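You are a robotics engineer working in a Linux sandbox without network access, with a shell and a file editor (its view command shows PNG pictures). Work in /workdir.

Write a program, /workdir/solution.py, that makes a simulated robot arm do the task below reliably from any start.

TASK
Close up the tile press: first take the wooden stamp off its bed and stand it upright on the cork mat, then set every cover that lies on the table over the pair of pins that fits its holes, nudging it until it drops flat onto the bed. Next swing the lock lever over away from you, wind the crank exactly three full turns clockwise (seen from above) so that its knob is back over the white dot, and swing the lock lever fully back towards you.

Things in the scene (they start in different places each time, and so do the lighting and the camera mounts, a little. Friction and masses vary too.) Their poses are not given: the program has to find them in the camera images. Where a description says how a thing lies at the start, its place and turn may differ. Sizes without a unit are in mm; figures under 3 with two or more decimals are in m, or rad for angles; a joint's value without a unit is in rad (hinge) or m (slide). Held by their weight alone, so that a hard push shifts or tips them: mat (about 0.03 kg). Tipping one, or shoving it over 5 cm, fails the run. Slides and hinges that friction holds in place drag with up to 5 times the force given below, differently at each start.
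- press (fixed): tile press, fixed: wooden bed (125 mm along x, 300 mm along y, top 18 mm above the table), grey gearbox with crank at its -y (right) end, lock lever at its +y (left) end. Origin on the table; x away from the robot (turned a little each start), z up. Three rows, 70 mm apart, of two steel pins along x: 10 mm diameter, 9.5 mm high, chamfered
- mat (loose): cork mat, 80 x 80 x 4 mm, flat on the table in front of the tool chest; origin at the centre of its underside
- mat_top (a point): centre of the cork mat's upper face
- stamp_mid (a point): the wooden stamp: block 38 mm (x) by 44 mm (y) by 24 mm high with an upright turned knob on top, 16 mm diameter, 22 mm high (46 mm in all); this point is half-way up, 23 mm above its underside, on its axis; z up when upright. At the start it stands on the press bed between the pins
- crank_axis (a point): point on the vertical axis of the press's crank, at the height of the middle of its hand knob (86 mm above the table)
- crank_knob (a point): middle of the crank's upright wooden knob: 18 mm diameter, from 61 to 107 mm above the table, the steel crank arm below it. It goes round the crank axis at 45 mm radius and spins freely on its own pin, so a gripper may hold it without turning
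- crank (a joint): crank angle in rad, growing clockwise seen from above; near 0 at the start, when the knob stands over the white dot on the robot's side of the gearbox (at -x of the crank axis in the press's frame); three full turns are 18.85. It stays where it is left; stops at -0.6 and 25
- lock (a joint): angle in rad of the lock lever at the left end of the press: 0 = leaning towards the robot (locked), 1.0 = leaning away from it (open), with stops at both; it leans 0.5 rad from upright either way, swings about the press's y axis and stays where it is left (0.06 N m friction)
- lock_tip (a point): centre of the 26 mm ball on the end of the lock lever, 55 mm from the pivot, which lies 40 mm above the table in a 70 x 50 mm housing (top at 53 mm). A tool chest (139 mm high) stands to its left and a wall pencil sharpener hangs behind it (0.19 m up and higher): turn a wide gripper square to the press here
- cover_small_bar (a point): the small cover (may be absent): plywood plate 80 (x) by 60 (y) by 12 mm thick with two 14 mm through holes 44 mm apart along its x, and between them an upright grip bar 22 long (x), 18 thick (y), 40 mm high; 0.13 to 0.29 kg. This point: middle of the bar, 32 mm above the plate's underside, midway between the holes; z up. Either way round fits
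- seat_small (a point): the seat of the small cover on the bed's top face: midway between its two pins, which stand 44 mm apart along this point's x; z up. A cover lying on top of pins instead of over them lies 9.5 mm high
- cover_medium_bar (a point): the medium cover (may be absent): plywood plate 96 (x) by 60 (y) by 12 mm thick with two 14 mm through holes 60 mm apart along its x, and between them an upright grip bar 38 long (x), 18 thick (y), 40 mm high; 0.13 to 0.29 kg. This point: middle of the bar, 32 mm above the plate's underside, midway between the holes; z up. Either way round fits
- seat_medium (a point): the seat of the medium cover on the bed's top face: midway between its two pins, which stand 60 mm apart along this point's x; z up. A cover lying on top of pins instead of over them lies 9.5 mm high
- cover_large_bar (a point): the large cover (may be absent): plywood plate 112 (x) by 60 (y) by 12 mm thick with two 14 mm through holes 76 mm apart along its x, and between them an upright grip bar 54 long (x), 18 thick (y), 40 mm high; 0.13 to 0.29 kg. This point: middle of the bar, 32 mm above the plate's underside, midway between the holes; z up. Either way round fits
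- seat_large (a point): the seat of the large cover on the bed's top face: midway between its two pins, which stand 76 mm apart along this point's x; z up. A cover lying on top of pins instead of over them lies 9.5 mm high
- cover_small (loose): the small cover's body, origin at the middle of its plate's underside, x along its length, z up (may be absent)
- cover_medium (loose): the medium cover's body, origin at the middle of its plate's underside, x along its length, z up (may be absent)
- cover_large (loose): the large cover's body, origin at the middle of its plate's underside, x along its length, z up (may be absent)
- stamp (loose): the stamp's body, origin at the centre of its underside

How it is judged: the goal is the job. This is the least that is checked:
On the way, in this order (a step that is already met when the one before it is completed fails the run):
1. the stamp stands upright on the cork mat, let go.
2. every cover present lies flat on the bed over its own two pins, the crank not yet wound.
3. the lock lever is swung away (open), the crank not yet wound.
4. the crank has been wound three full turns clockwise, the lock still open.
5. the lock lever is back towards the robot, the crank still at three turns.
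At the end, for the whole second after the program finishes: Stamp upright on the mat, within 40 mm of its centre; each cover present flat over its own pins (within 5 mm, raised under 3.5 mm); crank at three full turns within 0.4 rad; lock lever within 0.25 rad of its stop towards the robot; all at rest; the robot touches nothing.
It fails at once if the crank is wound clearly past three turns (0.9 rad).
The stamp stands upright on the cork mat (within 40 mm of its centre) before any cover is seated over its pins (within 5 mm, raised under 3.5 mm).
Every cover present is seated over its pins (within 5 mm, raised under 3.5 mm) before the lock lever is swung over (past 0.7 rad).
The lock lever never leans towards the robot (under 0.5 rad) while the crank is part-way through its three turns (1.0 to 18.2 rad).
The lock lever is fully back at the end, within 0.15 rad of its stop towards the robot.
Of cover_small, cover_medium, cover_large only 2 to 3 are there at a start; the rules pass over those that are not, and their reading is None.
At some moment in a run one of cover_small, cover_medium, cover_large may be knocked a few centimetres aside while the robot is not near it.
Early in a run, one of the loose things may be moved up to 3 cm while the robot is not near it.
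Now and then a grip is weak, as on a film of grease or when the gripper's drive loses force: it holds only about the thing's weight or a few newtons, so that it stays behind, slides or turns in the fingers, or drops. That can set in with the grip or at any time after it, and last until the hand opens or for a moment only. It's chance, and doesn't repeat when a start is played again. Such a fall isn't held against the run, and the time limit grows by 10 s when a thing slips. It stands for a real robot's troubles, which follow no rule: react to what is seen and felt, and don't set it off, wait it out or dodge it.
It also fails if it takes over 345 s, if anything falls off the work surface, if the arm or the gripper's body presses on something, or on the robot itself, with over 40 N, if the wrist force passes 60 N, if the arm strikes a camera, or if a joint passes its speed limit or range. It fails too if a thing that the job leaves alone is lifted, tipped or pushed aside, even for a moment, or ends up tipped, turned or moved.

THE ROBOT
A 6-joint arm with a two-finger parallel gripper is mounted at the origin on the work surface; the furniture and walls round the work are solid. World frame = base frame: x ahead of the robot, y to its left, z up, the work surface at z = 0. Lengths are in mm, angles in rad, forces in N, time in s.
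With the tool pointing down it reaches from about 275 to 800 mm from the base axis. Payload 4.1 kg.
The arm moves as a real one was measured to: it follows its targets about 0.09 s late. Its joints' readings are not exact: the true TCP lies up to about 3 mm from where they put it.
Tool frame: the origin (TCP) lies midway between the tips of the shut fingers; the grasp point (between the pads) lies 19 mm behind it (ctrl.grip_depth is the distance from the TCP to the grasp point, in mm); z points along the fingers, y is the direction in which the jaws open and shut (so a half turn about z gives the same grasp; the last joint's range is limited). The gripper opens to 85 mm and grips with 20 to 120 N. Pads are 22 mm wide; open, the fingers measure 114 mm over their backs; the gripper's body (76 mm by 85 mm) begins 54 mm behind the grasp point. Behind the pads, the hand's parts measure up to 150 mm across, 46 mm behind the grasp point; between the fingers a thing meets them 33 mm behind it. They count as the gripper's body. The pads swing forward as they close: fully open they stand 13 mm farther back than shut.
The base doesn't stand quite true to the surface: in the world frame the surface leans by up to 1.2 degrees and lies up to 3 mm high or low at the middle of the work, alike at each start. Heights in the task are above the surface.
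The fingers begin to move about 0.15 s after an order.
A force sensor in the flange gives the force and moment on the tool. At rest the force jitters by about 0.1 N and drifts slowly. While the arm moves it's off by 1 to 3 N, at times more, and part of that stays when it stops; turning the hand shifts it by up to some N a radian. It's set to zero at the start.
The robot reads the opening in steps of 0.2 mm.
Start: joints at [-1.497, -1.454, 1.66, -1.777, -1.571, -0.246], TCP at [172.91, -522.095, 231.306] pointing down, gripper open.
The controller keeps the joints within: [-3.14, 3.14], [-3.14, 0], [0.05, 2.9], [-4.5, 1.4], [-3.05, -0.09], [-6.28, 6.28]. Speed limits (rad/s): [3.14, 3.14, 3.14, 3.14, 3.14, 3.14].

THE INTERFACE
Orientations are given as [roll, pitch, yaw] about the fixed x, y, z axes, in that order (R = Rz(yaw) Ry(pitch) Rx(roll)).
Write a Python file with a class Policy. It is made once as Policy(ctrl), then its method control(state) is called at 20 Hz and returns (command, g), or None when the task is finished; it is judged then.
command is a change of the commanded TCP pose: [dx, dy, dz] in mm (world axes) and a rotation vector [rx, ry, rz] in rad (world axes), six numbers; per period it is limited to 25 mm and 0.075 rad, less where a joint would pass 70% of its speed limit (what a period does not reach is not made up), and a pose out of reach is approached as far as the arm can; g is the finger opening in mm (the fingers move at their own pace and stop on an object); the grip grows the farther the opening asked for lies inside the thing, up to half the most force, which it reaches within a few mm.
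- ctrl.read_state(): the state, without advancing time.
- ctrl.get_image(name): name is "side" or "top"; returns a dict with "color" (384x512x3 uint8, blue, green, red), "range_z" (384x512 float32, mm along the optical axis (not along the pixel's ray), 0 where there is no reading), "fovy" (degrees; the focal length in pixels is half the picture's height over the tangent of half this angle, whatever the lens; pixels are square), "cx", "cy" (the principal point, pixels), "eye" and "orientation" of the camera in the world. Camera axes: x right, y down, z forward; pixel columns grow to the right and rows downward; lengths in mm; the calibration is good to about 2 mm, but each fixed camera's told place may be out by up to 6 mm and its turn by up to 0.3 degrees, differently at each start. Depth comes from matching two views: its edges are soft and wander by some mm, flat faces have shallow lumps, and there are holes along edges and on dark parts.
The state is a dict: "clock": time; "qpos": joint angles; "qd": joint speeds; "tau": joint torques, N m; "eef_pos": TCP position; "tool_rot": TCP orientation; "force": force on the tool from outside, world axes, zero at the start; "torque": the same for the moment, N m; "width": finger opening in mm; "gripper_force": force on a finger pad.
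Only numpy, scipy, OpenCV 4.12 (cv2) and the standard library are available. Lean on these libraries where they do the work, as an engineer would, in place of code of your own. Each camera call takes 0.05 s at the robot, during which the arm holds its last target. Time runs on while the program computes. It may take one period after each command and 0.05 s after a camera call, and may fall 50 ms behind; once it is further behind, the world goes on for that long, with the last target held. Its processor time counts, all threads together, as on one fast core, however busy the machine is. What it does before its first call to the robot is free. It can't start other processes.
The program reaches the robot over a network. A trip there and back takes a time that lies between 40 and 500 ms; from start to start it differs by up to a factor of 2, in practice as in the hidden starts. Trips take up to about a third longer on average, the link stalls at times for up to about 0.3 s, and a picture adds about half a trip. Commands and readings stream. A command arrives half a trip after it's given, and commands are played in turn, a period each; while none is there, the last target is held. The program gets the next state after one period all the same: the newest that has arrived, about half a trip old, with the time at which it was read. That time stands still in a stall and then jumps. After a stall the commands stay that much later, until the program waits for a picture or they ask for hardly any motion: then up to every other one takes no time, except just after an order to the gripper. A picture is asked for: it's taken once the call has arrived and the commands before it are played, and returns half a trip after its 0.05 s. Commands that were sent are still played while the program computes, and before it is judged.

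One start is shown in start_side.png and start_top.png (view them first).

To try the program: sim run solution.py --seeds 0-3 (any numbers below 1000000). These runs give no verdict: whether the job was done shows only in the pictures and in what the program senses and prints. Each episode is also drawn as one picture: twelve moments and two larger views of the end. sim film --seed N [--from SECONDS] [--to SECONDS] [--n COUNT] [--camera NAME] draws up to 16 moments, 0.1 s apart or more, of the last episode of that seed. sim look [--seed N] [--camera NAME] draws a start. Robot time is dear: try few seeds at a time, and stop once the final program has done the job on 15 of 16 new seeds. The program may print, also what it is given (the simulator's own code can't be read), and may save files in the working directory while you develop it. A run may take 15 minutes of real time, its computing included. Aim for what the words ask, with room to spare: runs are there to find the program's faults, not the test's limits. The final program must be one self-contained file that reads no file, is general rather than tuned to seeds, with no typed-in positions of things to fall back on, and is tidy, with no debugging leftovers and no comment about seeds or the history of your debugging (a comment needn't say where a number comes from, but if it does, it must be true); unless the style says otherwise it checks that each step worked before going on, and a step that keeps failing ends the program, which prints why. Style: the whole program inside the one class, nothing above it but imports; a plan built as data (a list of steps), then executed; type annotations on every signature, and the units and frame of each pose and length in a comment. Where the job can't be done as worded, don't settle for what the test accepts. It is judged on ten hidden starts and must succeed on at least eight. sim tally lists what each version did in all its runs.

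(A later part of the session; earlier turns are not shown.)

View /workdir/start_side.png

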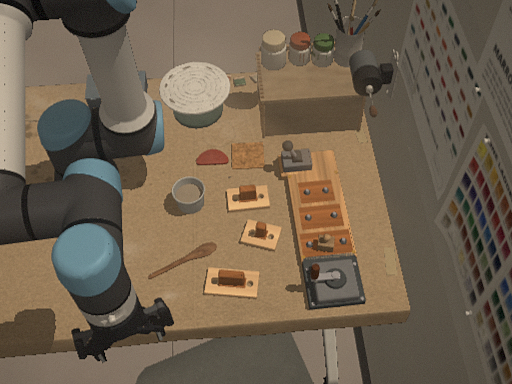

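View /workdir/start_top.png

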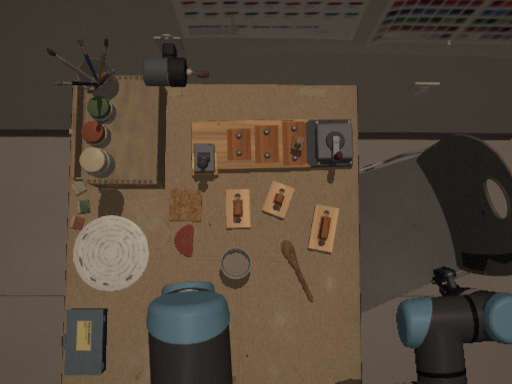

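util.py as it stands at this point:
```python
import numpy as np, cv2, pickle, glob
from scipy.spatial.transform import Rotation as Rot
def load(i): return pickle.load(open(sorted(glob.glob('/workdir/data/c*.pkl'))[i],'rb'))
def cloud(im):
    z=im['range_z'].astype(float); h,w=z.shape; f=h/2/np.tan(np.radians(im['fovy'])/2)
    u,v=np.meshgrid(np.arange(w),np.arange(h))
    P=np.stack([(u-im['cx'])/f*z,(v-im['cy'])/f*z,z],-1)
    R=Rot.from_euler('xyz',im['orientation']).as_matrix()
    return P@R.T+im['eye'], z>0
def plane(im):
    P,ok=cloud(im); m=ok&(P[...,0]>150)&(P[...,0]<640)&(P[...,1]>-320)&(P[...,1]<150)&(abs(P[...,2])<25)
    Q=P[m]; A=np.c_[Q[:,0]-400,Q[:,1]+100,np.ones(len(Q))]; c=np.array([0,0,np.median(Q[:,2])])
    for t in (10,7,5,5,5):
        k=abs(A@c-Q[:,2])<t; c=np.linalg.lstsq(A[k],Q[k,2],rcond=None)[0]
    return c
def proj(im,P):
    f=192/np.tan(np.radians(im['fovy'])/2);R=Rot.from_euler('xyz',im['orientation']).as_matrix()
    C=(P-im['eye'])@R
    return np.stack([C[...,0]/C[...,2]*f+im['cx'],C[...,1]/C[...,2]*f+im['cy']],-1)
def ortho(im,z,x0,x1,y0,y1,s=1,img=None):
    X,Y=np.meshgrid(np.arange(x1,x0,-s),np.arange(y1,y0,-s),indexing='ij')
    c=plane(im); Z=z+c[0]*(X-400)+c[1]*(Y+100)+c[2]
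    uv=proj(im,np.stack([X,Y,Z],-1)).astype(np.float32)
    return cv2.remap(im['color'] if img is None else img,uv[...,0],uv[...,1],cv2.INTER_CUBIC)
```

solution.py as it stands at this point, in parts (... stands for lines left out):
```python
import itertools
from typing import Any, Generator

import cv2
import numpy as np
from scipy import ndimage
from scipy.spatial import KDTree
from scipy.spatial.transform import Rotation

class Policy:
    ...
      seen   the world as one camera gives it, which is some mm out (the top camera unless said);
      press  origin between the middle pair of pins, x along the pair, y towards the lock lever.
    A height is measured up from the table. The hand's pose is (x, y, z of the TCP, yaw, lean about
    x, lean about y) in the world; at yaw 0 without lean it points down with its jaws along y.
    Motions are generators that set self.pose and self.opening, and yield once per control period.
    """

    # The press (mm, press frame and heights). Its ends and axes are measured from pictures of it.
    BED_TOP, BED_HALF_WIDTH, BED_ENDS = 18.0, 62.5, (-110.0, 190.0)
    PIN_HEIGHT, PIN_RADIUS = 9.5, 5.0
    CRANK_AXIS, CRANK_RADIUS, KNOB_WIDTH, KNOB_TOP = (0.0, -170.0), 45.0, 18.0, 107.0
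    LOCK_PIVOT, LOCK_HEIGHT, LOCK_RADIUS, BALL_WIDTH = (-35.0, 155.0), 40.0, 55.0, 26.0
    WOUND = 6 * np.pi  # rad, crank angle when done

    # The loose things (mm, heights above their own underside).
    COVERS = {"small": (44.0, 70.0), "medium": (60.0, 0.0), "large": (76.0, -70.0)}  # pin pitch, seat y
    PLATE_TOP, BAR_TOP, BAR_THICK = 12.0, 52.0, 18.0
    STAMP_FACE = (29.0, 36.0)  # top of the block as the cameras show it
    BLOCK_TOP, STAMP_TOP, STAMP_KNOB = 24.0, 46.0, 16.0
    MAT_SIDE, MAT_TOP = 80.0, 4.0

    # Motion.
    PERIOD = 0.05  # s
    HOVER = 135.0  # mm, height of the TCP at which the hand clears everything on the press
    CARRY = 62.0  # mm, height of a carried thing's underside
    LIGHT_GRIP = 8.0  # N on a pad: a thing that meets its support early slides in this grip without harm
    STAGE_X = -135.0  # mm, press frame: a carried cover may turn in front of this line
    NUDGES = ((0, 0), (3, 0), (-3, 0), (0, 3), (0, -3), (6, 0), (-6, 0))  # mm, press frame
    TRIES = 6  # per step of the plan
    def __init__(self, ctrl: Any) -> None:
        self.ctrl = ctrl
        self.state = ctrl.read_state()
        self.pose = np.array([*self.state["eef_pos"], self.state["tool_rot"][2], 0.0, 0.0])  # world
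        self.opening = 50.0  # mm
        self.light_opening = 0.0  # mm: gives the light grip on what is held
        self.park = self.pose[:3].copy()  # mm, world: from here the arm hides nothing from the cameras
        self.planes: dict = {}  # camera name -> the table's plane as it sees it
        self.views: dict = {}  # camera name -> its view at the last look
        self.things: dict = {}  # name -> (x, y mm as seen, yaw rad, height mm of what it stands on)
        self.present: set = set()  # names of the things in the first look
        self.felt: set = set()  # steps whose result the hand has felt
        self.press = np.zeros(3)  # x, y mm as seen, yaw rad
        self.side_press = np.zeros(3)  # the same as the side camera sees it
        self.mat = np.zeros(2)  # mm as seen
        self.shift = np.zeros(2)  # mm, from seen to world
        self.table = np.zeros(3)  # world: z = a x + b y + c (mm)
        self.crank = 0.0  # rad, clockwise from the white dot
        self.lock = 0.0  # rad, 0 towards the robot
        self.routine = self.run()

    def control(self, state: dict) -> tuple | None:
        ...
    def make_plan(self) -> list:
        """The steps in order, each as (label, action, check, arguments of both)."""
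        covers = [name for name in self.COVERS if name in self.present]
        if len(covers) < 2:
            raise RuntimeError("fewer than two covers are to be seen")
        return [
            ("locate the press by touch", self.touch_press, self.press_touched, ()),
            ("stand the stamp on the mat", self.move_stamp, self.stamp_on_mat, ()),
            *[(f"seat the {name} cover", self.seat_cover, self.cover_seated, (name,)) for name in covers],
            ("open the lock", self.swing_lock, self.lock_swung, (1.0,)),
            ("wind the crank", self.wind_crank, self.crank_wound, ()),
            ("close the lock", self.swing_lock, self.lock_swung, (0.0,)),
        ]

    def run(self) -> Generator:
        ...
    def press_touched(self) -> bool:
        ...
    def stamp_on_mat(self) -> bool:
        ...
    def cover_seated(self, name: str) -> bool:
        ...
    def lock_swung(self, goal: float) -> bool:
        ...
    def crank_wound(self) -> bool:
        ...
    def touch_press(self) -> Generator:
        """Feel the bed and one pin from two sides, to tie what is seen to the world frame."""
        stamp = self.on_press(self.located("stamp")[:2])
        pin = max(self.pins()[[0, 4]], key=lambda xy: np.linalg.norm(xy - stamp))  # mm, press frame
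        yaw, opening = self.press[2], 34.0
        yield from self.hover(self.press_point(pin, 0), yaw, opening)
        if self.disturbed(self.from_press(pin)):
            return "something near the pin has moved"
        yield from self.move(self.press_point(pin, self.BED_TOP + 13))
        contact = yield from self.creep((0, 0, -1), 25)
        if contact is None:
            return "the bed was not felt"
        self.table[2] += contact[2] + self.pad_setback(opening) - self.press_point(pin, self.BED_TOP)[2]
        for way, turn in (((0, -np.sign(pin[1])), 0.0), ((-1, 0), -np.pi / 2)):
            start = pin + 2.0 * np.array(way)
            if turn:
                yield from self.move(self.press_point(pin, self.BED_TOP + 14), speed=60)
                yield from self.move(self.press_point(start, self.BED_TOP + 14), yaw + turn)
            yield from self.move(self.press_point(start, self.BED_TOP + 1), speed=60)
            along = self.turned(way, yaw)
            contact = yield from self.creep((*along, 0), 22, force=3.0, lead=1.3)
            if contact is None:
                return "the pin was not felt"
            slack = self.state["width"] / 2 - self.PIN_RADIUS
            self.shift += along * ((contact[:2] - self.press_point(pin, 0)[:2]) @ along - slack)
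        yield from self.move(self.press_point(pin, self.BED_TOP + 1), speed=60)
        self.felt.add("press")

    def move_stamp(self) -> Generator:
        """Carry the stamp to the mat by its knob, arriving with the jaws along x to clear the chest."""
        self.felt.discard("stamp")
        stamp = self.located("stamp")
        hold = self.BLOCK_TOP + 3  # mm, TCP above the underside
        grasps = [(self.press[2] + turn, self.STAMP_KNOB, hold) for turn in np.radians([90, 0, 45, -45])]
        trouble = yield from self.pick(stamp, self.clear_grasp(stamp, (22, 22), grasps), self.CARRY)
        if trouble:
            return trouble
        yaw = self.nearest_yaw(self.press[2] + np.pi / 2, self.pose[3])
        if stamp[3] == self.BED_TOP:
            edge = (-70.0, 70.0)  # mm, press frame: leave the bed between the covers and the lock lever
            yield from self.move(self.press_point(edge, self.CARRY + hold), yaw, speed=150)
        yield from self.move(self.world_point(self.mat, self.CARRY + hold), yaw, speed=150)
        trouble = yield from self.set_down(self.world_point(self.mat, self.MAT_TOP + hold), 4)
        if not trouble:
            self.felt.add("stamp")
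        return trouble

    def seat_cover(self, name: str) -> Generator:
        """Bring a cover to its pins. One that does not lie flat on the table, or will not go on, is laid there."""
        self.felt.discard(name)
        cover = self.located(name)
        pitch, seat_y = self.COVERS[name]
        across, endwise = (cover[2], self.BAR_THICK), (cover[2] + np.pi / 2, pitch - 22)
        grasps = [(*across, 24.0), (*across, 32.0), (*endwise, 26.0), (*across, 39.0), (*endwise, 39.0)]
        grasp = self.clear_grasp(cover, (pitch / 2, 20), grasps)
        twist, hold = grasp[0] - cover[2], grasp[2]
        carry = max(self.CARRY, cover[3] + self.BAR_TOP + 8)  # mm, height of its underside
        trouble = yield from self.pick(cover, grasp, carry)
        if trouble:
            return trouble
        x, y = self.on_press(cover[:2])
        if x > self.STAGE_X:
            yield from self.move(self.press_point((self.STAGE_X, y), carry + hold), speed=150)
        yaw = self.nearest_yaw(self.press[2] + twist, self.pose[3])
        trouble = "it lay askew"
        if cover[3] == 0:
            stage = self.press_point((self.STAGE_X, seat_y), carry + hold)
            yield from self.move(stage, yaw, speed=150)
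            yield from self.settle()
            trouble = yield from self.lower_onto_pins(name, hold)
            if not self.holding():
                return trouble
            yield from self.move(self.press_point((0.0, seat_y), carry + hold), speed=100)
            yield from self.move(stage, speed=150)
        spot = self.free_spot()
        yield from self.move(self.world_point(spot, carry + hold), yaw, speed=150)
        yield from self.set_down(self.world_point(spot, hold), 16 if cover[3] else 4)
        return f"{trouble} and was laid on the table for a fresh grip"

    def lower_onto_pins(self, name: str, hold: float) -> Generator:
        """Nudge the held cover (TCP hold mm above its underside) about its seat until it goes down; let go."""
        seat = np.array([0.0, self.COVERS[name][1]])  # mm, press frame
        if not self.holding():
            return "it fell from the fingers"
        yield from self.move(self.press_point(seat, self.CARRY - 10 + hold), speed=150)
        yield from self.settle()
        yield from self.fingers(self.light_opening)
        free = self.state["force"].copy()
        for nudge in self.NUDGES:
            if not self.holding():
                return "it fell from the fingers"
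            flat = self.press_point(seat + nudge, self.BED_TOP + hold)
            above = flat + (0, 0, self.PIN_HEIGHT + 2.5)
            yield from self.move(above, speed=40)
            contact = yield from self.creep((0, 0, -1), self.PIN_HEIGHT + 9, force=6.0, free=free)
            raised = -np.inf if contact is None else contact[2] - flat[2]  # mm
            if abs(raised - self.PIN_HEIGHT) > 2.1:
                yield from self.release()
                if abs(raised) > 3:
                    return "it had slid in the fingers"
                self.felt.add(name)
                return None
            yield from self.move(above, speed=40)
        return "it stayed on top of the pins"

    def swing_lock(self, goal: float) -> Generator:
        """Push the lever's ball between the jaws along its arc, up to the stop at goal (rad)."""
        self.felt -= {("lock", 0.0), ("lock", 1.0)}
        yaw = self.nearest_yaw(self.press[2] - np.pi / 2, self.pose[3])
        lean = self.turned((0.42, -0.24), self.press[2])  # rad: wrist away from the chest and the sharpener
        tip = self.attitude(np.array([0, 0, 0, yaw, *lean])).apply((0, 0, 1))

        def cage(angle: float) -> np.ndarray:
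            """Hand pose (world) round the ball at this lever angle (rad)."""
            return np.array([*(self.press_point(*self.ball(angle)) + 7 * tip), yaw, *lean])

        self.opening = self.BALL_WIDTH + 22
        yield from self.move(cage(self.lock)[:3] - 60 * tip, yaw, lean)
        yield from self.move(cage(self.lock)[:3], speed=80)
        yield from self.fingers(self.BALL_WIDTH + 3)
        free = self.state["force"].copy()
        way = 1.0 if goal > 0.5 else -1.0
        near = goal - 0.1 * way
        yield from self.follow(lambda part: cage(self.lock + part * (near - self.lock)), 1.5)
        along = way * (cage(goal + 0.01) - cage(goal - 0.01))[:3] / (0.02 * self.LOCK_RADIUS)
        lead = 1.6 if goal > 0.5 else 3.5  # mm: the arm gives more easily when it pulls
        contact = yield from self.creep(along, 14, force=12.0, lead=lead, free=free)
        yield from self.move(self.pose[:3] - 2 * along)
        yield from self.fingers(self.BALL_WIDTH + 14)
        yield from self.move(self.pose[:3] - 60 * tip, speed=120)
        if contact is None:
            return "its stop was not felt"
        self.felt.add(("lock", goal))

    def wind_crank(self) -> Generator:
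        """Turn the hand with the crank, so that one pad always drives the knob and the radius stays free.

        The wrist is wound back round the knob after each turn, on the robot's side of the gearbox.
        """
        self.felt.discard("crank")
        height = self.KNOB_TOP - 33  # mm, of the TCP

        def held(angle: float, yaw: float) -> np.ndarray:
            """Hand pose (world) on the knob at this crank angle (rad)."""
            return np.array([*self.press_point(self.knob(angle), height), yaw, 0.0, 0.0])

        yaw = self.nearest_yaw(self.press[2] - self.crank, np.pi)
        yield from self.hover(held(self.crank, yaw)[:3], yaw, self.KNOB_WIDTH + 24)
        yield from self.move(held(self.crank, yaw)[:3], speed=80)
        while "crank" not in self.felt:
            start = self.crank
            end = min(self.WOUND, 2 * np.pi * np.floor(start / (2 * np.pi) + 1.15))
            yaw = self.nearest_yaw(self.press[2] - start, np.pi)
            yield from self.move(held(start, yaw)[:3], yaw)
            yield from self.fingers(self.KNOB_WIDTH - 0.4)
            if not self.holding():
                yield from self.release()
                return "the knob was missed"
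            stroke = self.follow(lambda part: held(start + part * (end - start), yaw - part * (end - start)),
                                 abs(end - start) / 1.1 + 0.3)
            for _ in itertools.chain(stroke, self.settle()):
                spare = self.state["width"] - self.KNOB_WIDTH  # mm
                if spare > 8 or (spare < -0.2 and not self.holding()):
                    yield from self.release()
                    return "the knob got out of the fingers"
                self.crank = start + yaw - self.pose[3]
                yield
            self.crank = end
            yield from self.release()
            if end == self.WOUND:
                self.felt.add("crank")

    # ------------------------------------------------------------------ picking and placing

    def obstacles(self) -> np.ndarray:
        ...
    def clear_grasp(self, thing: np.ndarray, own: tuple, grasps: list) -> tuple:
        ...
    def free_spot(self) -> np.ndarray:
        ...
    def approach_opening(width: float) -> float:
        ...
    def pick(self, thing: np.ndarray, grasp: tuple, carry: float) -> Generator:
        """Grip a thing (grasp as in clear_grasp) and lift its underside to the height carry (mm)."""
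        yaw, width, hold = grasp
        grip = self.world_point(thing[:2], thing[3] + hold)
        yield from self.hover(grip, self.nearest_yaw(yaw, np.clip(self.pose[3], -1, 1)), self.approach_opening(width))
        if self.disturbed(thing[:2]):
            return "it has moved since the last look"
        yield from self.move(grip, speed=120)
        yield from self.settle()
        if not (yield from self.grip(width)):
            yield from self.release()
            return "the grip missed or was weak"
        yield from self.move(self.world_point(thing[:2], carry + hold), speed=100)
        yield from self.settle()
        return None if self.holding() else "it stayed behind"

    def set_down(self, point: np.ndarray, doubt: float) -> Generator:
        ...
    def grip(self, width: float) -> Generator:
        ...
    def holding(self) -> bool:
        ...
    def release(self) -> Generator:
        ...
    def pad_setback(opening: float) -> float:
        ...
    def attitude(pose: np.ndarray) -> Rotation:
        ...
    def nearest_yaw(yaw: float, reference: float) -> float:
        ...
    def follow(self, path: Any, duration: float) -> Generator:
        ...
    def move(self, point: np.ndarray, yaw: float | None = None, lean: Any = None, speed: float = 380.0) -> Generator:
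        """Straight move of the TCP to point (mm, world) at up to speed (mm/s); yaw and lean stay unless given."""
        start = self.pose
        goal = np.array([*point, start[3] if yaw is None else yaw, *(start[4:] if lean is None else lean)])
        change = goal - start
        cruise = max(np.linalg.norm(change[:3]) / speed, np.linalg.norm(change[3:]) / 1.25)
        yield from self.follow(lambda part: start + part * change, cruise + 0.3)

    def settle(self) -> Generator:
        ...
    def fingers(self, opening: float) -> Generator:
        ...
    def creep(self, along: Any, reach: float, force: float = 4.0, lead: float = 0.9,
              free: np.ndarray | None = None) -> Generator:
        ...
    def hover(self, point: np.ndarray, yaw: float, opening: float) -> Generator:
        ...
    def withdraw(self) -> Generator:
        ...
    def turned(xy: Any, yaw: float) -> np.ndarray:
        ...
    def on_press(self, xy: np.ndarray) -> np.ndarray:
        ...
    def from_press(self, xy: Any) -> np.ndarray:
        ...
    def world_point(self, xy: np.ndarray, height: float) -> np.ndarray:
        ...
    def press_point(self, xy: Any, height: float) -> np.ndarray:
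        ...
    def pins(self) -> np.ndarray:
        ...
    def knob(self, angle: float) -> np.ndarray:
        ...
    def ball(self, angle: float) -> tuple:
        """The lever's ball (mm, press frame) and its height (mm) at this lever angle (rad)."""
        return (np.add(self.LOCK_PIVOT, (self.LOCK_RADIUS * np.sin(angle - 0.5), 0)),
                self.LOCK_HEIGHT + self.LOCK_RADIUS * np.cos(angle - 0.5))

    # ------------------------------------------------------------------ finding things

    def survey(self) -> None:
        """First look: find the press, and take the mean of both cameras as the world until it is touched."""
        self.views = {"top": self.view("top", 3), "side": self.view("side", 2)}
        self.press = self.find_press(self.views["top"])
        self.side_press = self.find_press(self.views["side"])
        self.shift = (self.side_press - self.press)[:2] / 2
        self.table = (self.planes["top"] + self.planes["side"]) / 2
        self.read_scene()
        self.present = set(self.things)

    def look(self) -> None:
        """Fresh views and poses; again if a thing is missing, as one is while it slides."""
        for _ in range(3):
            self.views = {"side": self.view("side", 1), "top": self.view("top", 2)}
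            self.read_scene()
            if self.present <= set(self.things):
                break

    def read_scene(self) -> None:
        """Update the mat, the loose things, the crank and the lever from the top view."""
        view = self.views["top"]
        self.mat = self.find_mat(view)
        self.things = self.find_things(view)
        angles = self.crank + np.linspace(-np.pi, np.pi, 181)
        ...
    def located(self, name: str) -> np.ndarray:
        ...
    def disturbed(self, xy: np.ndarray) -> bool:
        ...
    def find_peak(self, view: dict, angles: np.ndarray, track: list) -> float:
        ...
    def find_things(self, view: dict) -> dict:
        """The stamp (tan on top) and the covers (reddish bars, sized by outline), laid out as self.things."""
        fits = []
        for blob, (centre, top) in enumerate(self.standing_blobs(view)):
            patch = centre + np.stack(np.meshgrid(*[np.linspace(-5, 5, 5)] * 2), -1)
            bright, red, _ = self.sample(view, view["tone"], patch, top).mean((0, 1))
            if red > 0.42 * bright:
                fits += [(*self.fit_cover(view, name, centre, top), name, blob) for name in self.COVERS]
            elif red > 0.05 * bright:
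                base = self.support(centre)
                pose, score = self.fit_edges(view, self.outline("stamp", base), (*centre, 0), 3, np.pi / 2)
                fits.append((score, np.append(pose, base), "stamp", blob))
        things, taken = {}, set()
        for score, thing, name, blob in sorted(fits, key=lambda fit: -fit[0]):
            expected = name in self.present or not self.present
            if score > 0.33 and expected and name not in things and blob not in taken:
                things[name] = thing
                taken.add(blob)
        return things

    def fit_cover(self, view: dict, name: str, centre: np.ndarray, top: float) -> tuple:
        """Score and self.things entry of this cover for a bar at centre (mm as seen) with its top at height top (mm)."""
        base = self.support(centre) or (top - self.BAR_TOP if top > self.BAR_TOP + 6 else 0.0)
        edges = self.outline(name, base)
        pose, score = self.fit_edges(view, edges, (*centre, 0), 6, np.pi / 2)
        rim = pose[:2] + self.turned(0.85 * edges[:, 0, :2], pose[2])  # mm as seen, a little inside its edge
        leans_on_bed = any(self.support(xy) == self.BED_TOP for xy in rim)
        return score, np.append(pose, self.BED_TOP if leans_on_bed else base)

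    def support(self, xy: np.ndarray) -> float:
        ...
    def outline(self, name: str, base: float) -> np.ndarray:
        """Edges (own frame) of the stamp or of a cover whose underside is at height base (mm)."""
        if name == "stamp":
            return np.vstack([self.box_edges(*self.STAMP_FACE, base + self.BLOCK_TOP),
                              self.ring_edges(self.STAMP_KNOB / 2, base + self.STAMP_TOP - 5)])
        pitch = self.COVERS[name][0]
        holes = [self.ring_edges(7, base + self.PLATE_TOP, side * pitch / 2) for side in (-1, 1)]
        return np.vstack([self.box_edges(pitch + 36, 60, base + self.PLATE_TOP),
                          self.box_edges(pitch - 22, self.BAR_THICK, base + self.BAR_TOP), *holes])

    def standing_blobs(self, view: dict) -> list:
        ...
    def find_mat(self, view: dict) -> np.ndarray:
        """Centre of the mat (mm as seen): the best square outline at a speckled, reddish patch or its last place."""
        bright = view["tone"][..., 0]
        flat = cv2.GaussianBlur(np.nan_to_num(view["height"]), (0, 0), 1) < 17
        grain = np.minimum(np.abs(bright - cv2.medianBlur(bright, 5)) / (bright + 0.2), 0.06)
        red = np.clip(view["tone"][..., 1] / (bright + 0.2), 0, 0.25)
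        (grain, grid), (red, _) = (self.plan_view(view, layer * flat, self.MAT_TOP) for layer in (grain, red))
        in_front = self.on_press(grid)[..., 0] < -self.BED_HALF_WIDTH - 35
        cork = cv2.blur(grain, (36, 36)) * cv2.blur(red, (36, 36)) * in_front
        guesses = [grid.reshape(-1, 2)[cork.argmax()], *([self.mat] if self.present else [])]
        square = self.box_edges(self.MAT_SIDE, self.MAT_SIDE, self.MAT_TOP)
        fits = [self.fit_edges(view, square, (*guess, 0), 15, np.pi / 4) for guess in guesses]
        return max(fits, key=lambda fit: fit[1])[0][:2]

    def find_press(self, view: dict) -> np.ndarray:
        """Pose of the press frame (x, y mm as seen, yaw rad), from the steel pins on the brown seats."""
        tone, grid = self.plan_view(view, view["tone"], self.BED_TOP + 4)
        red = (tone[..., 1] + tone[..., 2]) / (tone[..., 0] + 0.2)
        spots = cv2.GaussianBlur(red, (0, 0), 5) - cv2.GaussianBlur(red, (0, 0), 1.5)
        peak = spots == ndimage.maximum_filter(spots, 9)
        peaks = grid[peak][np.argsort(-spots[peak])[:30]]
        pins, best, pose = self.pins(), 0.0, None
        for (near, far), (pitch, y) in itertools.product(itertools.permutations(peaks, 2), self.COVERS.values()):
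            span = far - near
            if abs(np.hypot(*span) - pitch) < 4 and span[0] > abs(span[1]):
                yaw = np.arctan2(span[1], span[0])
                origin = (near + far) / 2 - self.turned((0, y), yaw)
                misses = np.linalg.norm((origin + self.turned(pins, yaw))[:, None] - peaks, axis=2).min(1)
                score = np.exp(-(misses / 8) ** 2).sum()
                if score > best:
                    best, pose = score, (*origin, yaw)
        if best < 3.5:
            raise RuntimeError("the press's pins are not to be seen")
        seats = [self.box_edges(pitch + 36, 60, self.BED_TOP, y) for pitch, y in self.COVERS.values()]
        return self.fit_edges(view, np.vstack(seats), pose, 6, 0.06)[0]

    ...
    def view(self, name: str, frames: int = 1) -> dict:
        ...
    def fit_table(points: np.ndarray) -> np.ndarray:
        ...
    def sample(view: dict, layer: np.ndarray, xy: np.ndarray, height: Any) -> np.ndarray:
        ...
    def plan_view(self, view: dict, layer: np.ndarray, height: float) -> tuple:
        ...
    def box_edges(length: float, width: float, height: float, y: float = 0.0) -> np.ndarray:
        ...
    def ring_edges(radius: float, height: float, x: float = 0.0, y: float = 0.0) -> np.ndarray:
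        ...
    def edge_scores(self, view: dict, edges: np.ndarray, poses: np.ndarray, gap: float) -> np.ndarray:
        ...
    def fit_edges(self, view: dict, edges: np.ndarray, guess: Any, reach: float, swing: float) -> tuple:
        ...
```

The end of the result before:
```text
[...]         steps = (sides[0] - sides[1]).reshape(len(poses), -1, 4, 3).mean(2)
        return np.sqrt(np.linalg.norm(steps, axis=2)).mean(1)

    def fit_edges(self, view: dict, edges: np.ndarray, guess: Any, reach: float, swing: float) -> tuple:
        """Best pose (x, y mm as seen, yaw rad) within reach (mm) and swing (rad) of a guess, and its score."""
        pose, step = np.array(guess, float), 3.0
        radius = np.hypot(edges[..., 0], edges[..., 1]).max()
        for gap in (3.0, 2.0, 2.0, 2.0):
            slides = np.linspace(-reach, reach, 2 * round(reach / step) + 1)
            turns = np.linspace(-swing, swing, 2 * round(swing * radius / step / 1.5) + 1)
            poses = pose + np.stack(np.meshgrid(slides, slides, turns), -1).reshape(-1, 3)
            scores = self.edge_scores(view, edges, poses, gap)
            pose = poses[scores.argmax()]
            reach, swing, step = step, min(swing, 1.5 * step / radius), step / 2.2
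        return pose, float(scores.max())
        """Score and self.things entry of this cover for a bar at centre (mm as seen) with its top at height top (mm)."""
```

```bash
cd /workdir; python3 - <<'E'
import re
s=open('solution.py').read()
def rep(a,b):
    global s
    assert s.count(a)==1,(s.count(a),a); s=s.replace(a,b)
def fn(name,new):
    global s
    m=re.search(r'    def %s\(.*?\n(?=\n    @staticmethod|\n    def |\n    # ---|\Z)'%name,s,re.S); s=s[:m.start()]+new.lstrip('\n')+s[m.end():]
rep("import itertools\n","import itertools\nfrom operator import itemgetter\n")
rep("key=lambda fit: -fit[0])","key=itemgetter(0), reverse=True)")
rep("key=lambda fit: fit[1])","key=itemgetter(1))")
rep("""        pin = max(self.pins()[[0, 4]], key=lambda xy: np.linalg.norm(xy - stamp))  # mm, press frame
""","""        corners = self.pins()[[0, 4]]  # mm, press frame: the outer pins on the robot's side
        pin = corners[np.linalg.norm(corners - stamp, axis=1).argmax()]
""")
rep('''        stamp = self.on_press(self.located("stamp")[:2])
''','''        stamp = self.on_press(self.located("stamp")[:2])  # mm, press frame
''')
fn('follow','''
    def progress(self, duration: float) -> np.ndarray:
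        """Share (0 to 1) of a motion of this duration (s) that is done after each period, easing in and out."""
        count = int(np.ceil(duration / self.PERIOD))
        ticks = np.arange(count) + 0.5
        pace = np.sin(np.pi / 2 * np.minimum(np.minimum(ticks, count - ticks) / 8, 1))
        return np.cumsum(pace) / pace.sum()
''')
rep("""        yield from self.follow(lambda part: start + part * change, cruise + 0.3)
""","""        for part in self.progress(cruise + 0.3):
            self.pose = start + part * change
            yield
""")
rep("""        yield from self.follow(lambda part: cage(self.lock + part * (near - self.lock)), 1.5)
""","""        for part in self.progress(1.5):
            self.pose = cage(self.lock + part * (near - self.lock))
            yield
""")
rep("near = goal - 0.1 * way\n","near = goal - 0.1 * way  # rad: from here the stop is felt for\n")
fn('wind_crank','''
    def wind_crank(self) -> Generator:
        """Turn the hand with the crank, so that one pad always drives the knob and the radius stays free.

        The wrist is wound back round the knob after each turn, on the robot's side of the gearbox.
        """
        self.felt.discard("crank")
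        height = self.KNOB_TOP - 33  # mm, of the TCP
        knob = self.press_point(self.knob(self.crank), height)  # mm, world
        yield from self.hover(knob, self.nearest_yaw(self.press[2] - self.crank, np.pi), self.KNOB_WIDTH + 24)
        yield from self.move(knob, speed=80)
        while "crank" not in self.felt:
            start = self.crank  # rad
            end = min(self.WOUND, 2 * np.pi * np.floor(start / (2 * np.pi) + 1.15))  # rad: the next whole turn
            yaw = self.nearest_yaw(self.press[2] - start, np.pi)
            yield from self.move(self.pose[:3], yaw)
            yield from self.fingers(self.KNOB_WIDTH - 0.4)
            for part in self.progress(abs(end - start) / 1.1 + 0.3):
                if not self.knob_in_hand():
                    break
                self.crank = start + part * (end - start)
                self.pose = np.array([*self.press_point(self.knob(self.crank), height), yaw + start - self.crank, 0, 0])
                yield
            yield from self.settle()
            held = self.knob_in_hand() and abs(self.crank - end) < 0.01
            yield from self.release()
            if not held:
                return "the knob got out of the fingers"
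            if end == self.WOUND:
                self.felt.add("crank")

    def knob_in_hand(self) -> bool:
        """False if the fingers have shut on nothing or have been prised open."""
        spare = self.state["width"] - self.KNOB_WIDTH  # mm
        return spare < 8 and (spare > -0.2 or self.holding())
''')
fn('clear_grasp','''
    def room(self, points: np.ndarray, xy: np.ndarray, height: float, yaw: float, opening: float) -> float:
        """Least gap (mm) between obstacle points and the upright hand with its TCP at xy (mm as seen), height (mm)."""
        sideways, jawwise = np.abs(self.turned(points[:, :2] - xy, -yaw)).T
        jaw = opening / 2
        # Fingers, two links, knuckles and body: half sizes across and along the jaws, start above the TCP (mm).
        parts = ((12, jaw + 14, 0), (14, jaw + 24, 25), (20, jaw + 33, 45), (20, 63 + 0.3 * jaw, 75), (40, 43, 73))
        return min(np.maximum.reduce([sideways - across, jawwise - along, height + up - points[:, 2]]).min()
                   for across, along, up in parts)

    @staticmethod
    def roomiest(choices: list, rooms: list) -> Any:
        """The first choice that leaves the hand enough room (mm), or else the one that leaves the most."""
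        if max(rooms) < -3:
            raise RuntimeError("a thing lies where there is no room for the hand")
        return choices[int(np.argmax(np.minimum(rooms, 6.0)))]

    def clear_grasp(self, thing: np.ndarray, own: tuple, grasps: list) -> tuple:
        """Choose among grasps (yaw rad, width mm, TCP mm above the thing's underside), best first.

        Points within the half sizes own (mm, the thing's frame) belong to the thing itself.
        """
        points = self.obstacles()
        points = points[(np.abs(self.turned(points[:, :2] - thing[:2], -thing[2])) > own).any(1)]
        return self.roomiest(grasps, [self.room(points, thing[:2], thing[3] + hold, yaw, self.approach_opening(width))
                                      for yaw, width, hold in grasps])
''')
fn('move_stamp','''
    def move_stamp(self) -> Generator:
        """Carry the stamp to the mat by its knob, arriving with the jaws along x to clear the chest."""
        self.felt.discard("stamp")
        stamp = self.located("stamp")
        hold = self.BLOCK_TOP + 3  # mm, TCP above the underside
        yaw = self.press[2] + np.pi / 2
        points = self.obstacles()
        points = points[np.linalg.norm(points[:, :2] - stamp[:2], axis=1) > 32]
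        spots = [self.mat + offset for offset in ((0, 0), (0, -14), (-14, 0), (-11, -11), (0, 14))]  # mm as seen
        spot = self.roomiest(spots, [self.room(points, xy, self.MAT_TOP + hold, yaw, 34) for xy in spots])
        grasps = [(yaw + turn, self.STAMP_KNOB, hold) for turn in np.radians([0, 90, 45, -45])]
        trouble = yield from self.pick(stamp, self.clear_grasp(stamp, (22, 22), grasps), self.CARRY)
        if trouble:
            return trouble
        yaw = self.nearest_yaw(yaw, self.pose[3])
        if stamp[3] == self.BED_TOP:
            edge = (-70.0, 70.0)  # mm, press frame: leave the bed between the covers and the lock lever
            yield from self.move(self.press_point(edge, self.CARRY + hold), yaw, speed=150)
        yield from self.move(self.world_point(spot, self.CARRY + hold), yaw, speed=150)
        trouble = yield from self.set_down(self.world_point(spot, self.MAT_TOP + hold), 4)
        if not trouble:
            self.felt.add("stamp")
        return trouble
''')
fn('survey','''
    def survey(self) -> None:
        """Find the press, and learn which things are present from two looks in a row that agree.

        Until the press has been touched, the mean of both cameras stands for the world.
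        """
        self.views = {"top": self.view("top", 3), "side": self.view("side", 2)}
        self.press = self.find_press(self.views["top"])
        self.side_press = self.find_press(self.views["side"])
        self.shift = (self.side_press - self.press)[:2] / 2
        self.table = (self.planes["top"] + self.planes["side"]) / 2
        self.read_scene()
        for _ in range(4):
            earlier = set(self.things)
            self.look()
            if earlier == set(self.things):
                break
        self.present = set(self.things)
''')
rep("# names of the things in the first look","# names of the loose things that the start has")
rep('"""Score and self.things entry of this cover for a bar at centre (mm as seen) with its top at height top (mm)."""','"""Score and self.things entry of this cover for a bar at centre (mm as seen), top mm high."""')
rep("""        across, endwise = (cover[2], self.BAR_THICK), (cover[2] + np.pi / 2, pitch - 22)
""","""        across, endwise = (cover[2], self.BAR_THICK), (cover[2] + np.pi / 2, pitch - self.BAR_SHORT)
""")
s=s.replace("pitch - 22","pitch - self.BAR_SHORT").replace("pitch + 36, 60","pitch + self.PLATE_LONG, self.PLATE_WIDTH")
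rep("    STAMP_FACE =","    PLATE_WIDTH, PLATE_LONG, BAR_SHORT = 60.0, 36.0, 22.0  # a plate is longer, a bar shorter than the pin pitch\n    STAMP_FACE =")
rep("""        seats = [self.box_edges(pitch + self.PLATE_LONG, self.PLATE_WIDTH, self.BED_TOP, y) for pitch, y in self.COVERS.values()]
""","""        seats = [self.box_edges(pitch + self.PLATE_LONG, self.PLATE_WIDTH, self.BED_TOP, y)
                 for pitch, y in self.COVERS.values()]
""")
rep("    # The press (mm, press frame and heights). Its ends and axes are measured from pictures of it.\n","    # The press's build (mm, press frame and heights). The bed's ends, the order of its rows and the\n    # places of the two axes on it are measured from pictures; where the press stands is found at each start.\n")
rep("""            stage = self.press_point((self.STAGE_X, seat_y), carry + hold)
""","""            stage = self.press_point((self.STAGE_X, seat_y), carry + hold)  # mm, world
""")
rep("""        x, y = self.on_press(cover[:2])
""","""        x, y = self.on_press(cover[:2])  # mm, press frame
""")
rep("        spot = self.free_spot()\n","        spot = self.free_spot()  # mm as seen\n")
rep("            flat = self.press_point(seat + nudge, self.BED_TOP + hold)\n","            flat = self.press_point(seat + nudge, self.BED_TOP + hold)  # mm, world: TCP with the cover down\n")
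rep("        grip = self.world_point(thing[:2], thing[3] + hold)\n","        grip = self.world_point(thing[:2], thing[3] + hold)  # mm, world\n")
rep("        yaw, opening = self.press[2], 34.0\n","        yaw, opening = self.press[2], 34.0  # rad, mm\n")
rep("            start = pin + 2.0 * np.array(way)\n","            start = pin + 2.0 * np.array(way)  # mm, press frame\n")
rep("            slack = self.state[\"width\"] / 2 - self.PIN_RADIUS\n","            slack = self.state[\"width\"] / 2 - self.PIN_RADIUS  # mm from the pin to the TCP at contact\n")
rep("        twist, hold = grasp[0] - cover[2], grasp[2]\n","        twist, hold = grasp[0] - cover[2], grasp[2]  # rad from cover to hand; mm, TCP above the underside\n")
open('solution.py','w').write(s)
E
grep -n "lambda\|dbg" solution.py; awk 'length>120' solution.py; cat > t8.py <<'E'
from util import *
from solution import Policy
from scipy import ndimage
np.set_printoptions(suppress=True,precision=1)
class C:
    def __init__(s,d): s.d=d; s.k=0
    def read_state(s): return s.d['state']
    def get_image(s,n): s.k+=1; return s.d[n+str(s.k%2)]
class P(Policy):
    @staticmethod
    def roomiest(c,r): print(np.array(r),end=' '); return Policy.roomiest(c,r)
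for i in range(20):
    p=P(C(load(i))); p.survey(); v=p.views['top']; t=p.things['stamp']
    h=cv2.GaussianBlur(np.nan_to_num(v['height'])-18,(0,0),1); n=np.linalg.norm(v['xy']-t[:2],axis=2)<25
    print(i,len(p.present),'area',(n&(h>25)).sum(),end=' '); next(p.move_stamp()); print()
E
python3 t8.py; sed -n 270,345p solution.py
```

```text
0 3 area 41 [15.7 24.  16.9 27.6  2.7] [19. 19. 19. 19.] 
1 4 area 60 [25.8 27.1 27.3 37.6 12.7] [13.8 13.8 13.8 13.8] 
2 3 area 47 [12.5 13.7 26.4 24.4 11.2] [18.3 18.3 18.3 18.3] 
3 3 area 34 [44.2 44.9 51.3 53.5 37.1] [14.3 14.3 14.3 14.3] 
4 4 area 39 [31.7 30.3 33.8 41.6 18.5] [18.3 18.3 18.3 18.3] 
5 3 area 63 [46.9 48.7 52.5 51.5 41.4] [ 9.6  9.6  9.6 10.8] 
6 4 area 46 [16.8 30.7 18.1 28.7  3.1] [16.5 16.5 16.5 16.5] 
7 3 area 29 [ 5.7  5.8 19.7 16.8  5.6] [20.8 20.8 20.8 20.8] 
8 4 area 38 [25.7 24.8 37.5 35.9 26. ] [19.8 19.8 19.8 19.8] 
9 4 area 48 [22.  36.  23.  33.8  8.1] [18. 18. 18. 18.] 
10 3 area 61 [21.9 21.9 21.9 21.9 21.9] [15.4 15.4 15.4 15.4] 
11 4 area 34 [ 9.9  9.4 22.6 20.2  9.8] [20.3 20.3 20.3 20.3] 
12 4 area 102 [12.9 18.1 13.8 24.  -0.5] [ 3.   6.  10.6  3. ] 
13 4 area 44 [17.9 31.9 18.6 29.4  3.9] [21.5 21.5 21.5 21.5] 
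14 3 area 41 [11.7 10.  13.  19.4 -0.4] [21.7 21.7 21.7 21.7] 
15 3 area 41 [12.2 11.  24.5 22.2 10.2] [22.8 21.8 21.8 21.8] 
16 3 area 64 [16.3 15.9 17.7 26.9  4.1] [14.8 14.8 14.8 14.8] 
17 3 area 55 [20.7 20.3 34.7 31.4 20.6] [19.7 19.7 19.7 19.7] 
18 3 area 72 [16.  24.6 25.4 26.1 12.6] [15.3  2.4  3.6  5.5] 
19 3 area 75 [13.2 13.4 21.7 21.7 14.4] [11.1 10.3 10.3 10.3] 
        yield from self.move(cage(self.lock)[:3], speed=80)
        yield from self.fingers(self.BALL_WIDTH + 3)
        free = self.state["force"].copy()
        way = 1.0 if goal > 0.5 else -1.0
        near = goal - 0.1 * way  # rad: from here the stop is felt for
        for part in self.progress(1.5):
            self.pose = cage(self.lock + part * (near - self.lock))
            yield
        along = way * (cage(goal + 0.01) - cage(goal - 0.01))[:3] / (0.02 * self.LOCK_RADIUS)
        lead = 1.6 if goal > 0.5 else 3.5  # mm: the arm gives more easily when it pulls
        contact = yield from self.creep(along, 14, force=12.0, lead=lead, free=free)
        yield from self.move(self.pose[:3] - 2 * along)
        yield from self.fingers(self.BALL_WIDTH + 14)
        yield from self.move(self.pose[:3] - 60 * tip, speed=120)
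        if contact is None:
            return "its stop was not felt"
        self.felt.add(("lock", goal))

    def wind_crank(self) -> Generator:
        """Turn the hand with the crank, so that one pad always drives the knob and the radius stays free.

        The wrist is wound back round the knob after each turn, on the robot's side of the gearbox.
        """
        self.felt.discard("crank")
        height = self.KNOB_TOP - 33  # mm, of the TCP
        knob = self.press_point(self.knob(self.crank), height)  # mm, world
        yield from self.hover(knob, self.nearest_yaw(self.press[2] - self.crank, np.pi), self.KNOB_WIDTH + 24)
        yield from self.move(knob, speed=80)
        while "crank" not in self.felt:
            start = self.crank  # rad
            end = min(self.WOUND, 2 * np.pi * np.floor(start / (2 * np.pi) + 1.15))  # rad: the next whole turn
            yaw = self.nearest_yaw(self.press[2] - start, np.pi)
            yield from self.move(self.pose[:3], yaw)
            yield from self.fingers(self.KNOB_WIDTH - 0.4)
            for part in self.progress(abs(end - start) / 1.1 + 0.3):
                if not self.knob_in_hand():
                    break
                self.crank = start + part * (end - start)
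                self.pose = np.array([*self.press_point(self.knob(self.crank), height), yaw + start - self.crank, 0, 0])
                yield
            yield from self.settle()
            held = self.knob_in_hand() and abs(self.crank - end) < 0.01
            yield from self.release()
            if not held:
                return "the knob got out of the fingers"
            if end == self.WOUND:
                self.felt.add("crank")

    def knob_in_hand(self) -> bool:
        """False if the fingers have shut on nothing or have been prised open."""
        spare = self.state["width"] - self.KNOB_WIDTH  # mm
        return spare < 8 and (spare > -0.2 or self.holding())

    # ------------------------------------------------------------------ picking and placing

    def obstacles(self) -> np.ndarray:
        """Points (x, y mm as seen, height mm) of all that stands up from the table at the last look."""
        view = self.views["top"]
        height = cv2.GaussianBlur(np.nan_to_num(view["height"]), (0, 0), 1)
        standing = (height > 9) & (view["height"] < 200)  # what is higher is the parked arm or a wall
        points = [np.column_stack([view["xy"][standing], height[standing]])]
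        ball, ball_height = self.ball(self.lock)
        for place, width, top in ((self.knob(self.crank), self.KNOB_WIDTH, self.KNOB_TOP),
                                  (ball, self.BALL_WIDTH, ball_height + self.BALL_WIDTH / 2)):
            points.append(self.ring_edges(width / 2, top, *self.from_press(place)).reshape(-1, 5)[:, :3])
        return np.vstack(points)

    def room(self, points: np.ndarray, xy: np.ndarray, height: float, yaw: float, opening: float) -> float:
        """Least gap (mm) between obstacle points and the upright hand with its TCP at xy (mm as seen), height (mm)."""
        sideways, jawwise = np.abs(self.turned(points[:, :2] - xy, -yaw)).T
        jaw = opening / 2
        # Fingers, two links, knuckles and body: half sizes across and along the jaws, start above the TCP (mm).
        parts = ((12, jaw + 14, 0), (14, jaw + 24, 25), (20, jaw + 33, 45), (20, 63 + 0.3 * jaw, 75), (40, 43, 73))
        return min(np.maximum.reduce([sideways - across, jawwise - along, height + up - points[:, 2]]).min()
                   for across, along, up in parts)
```

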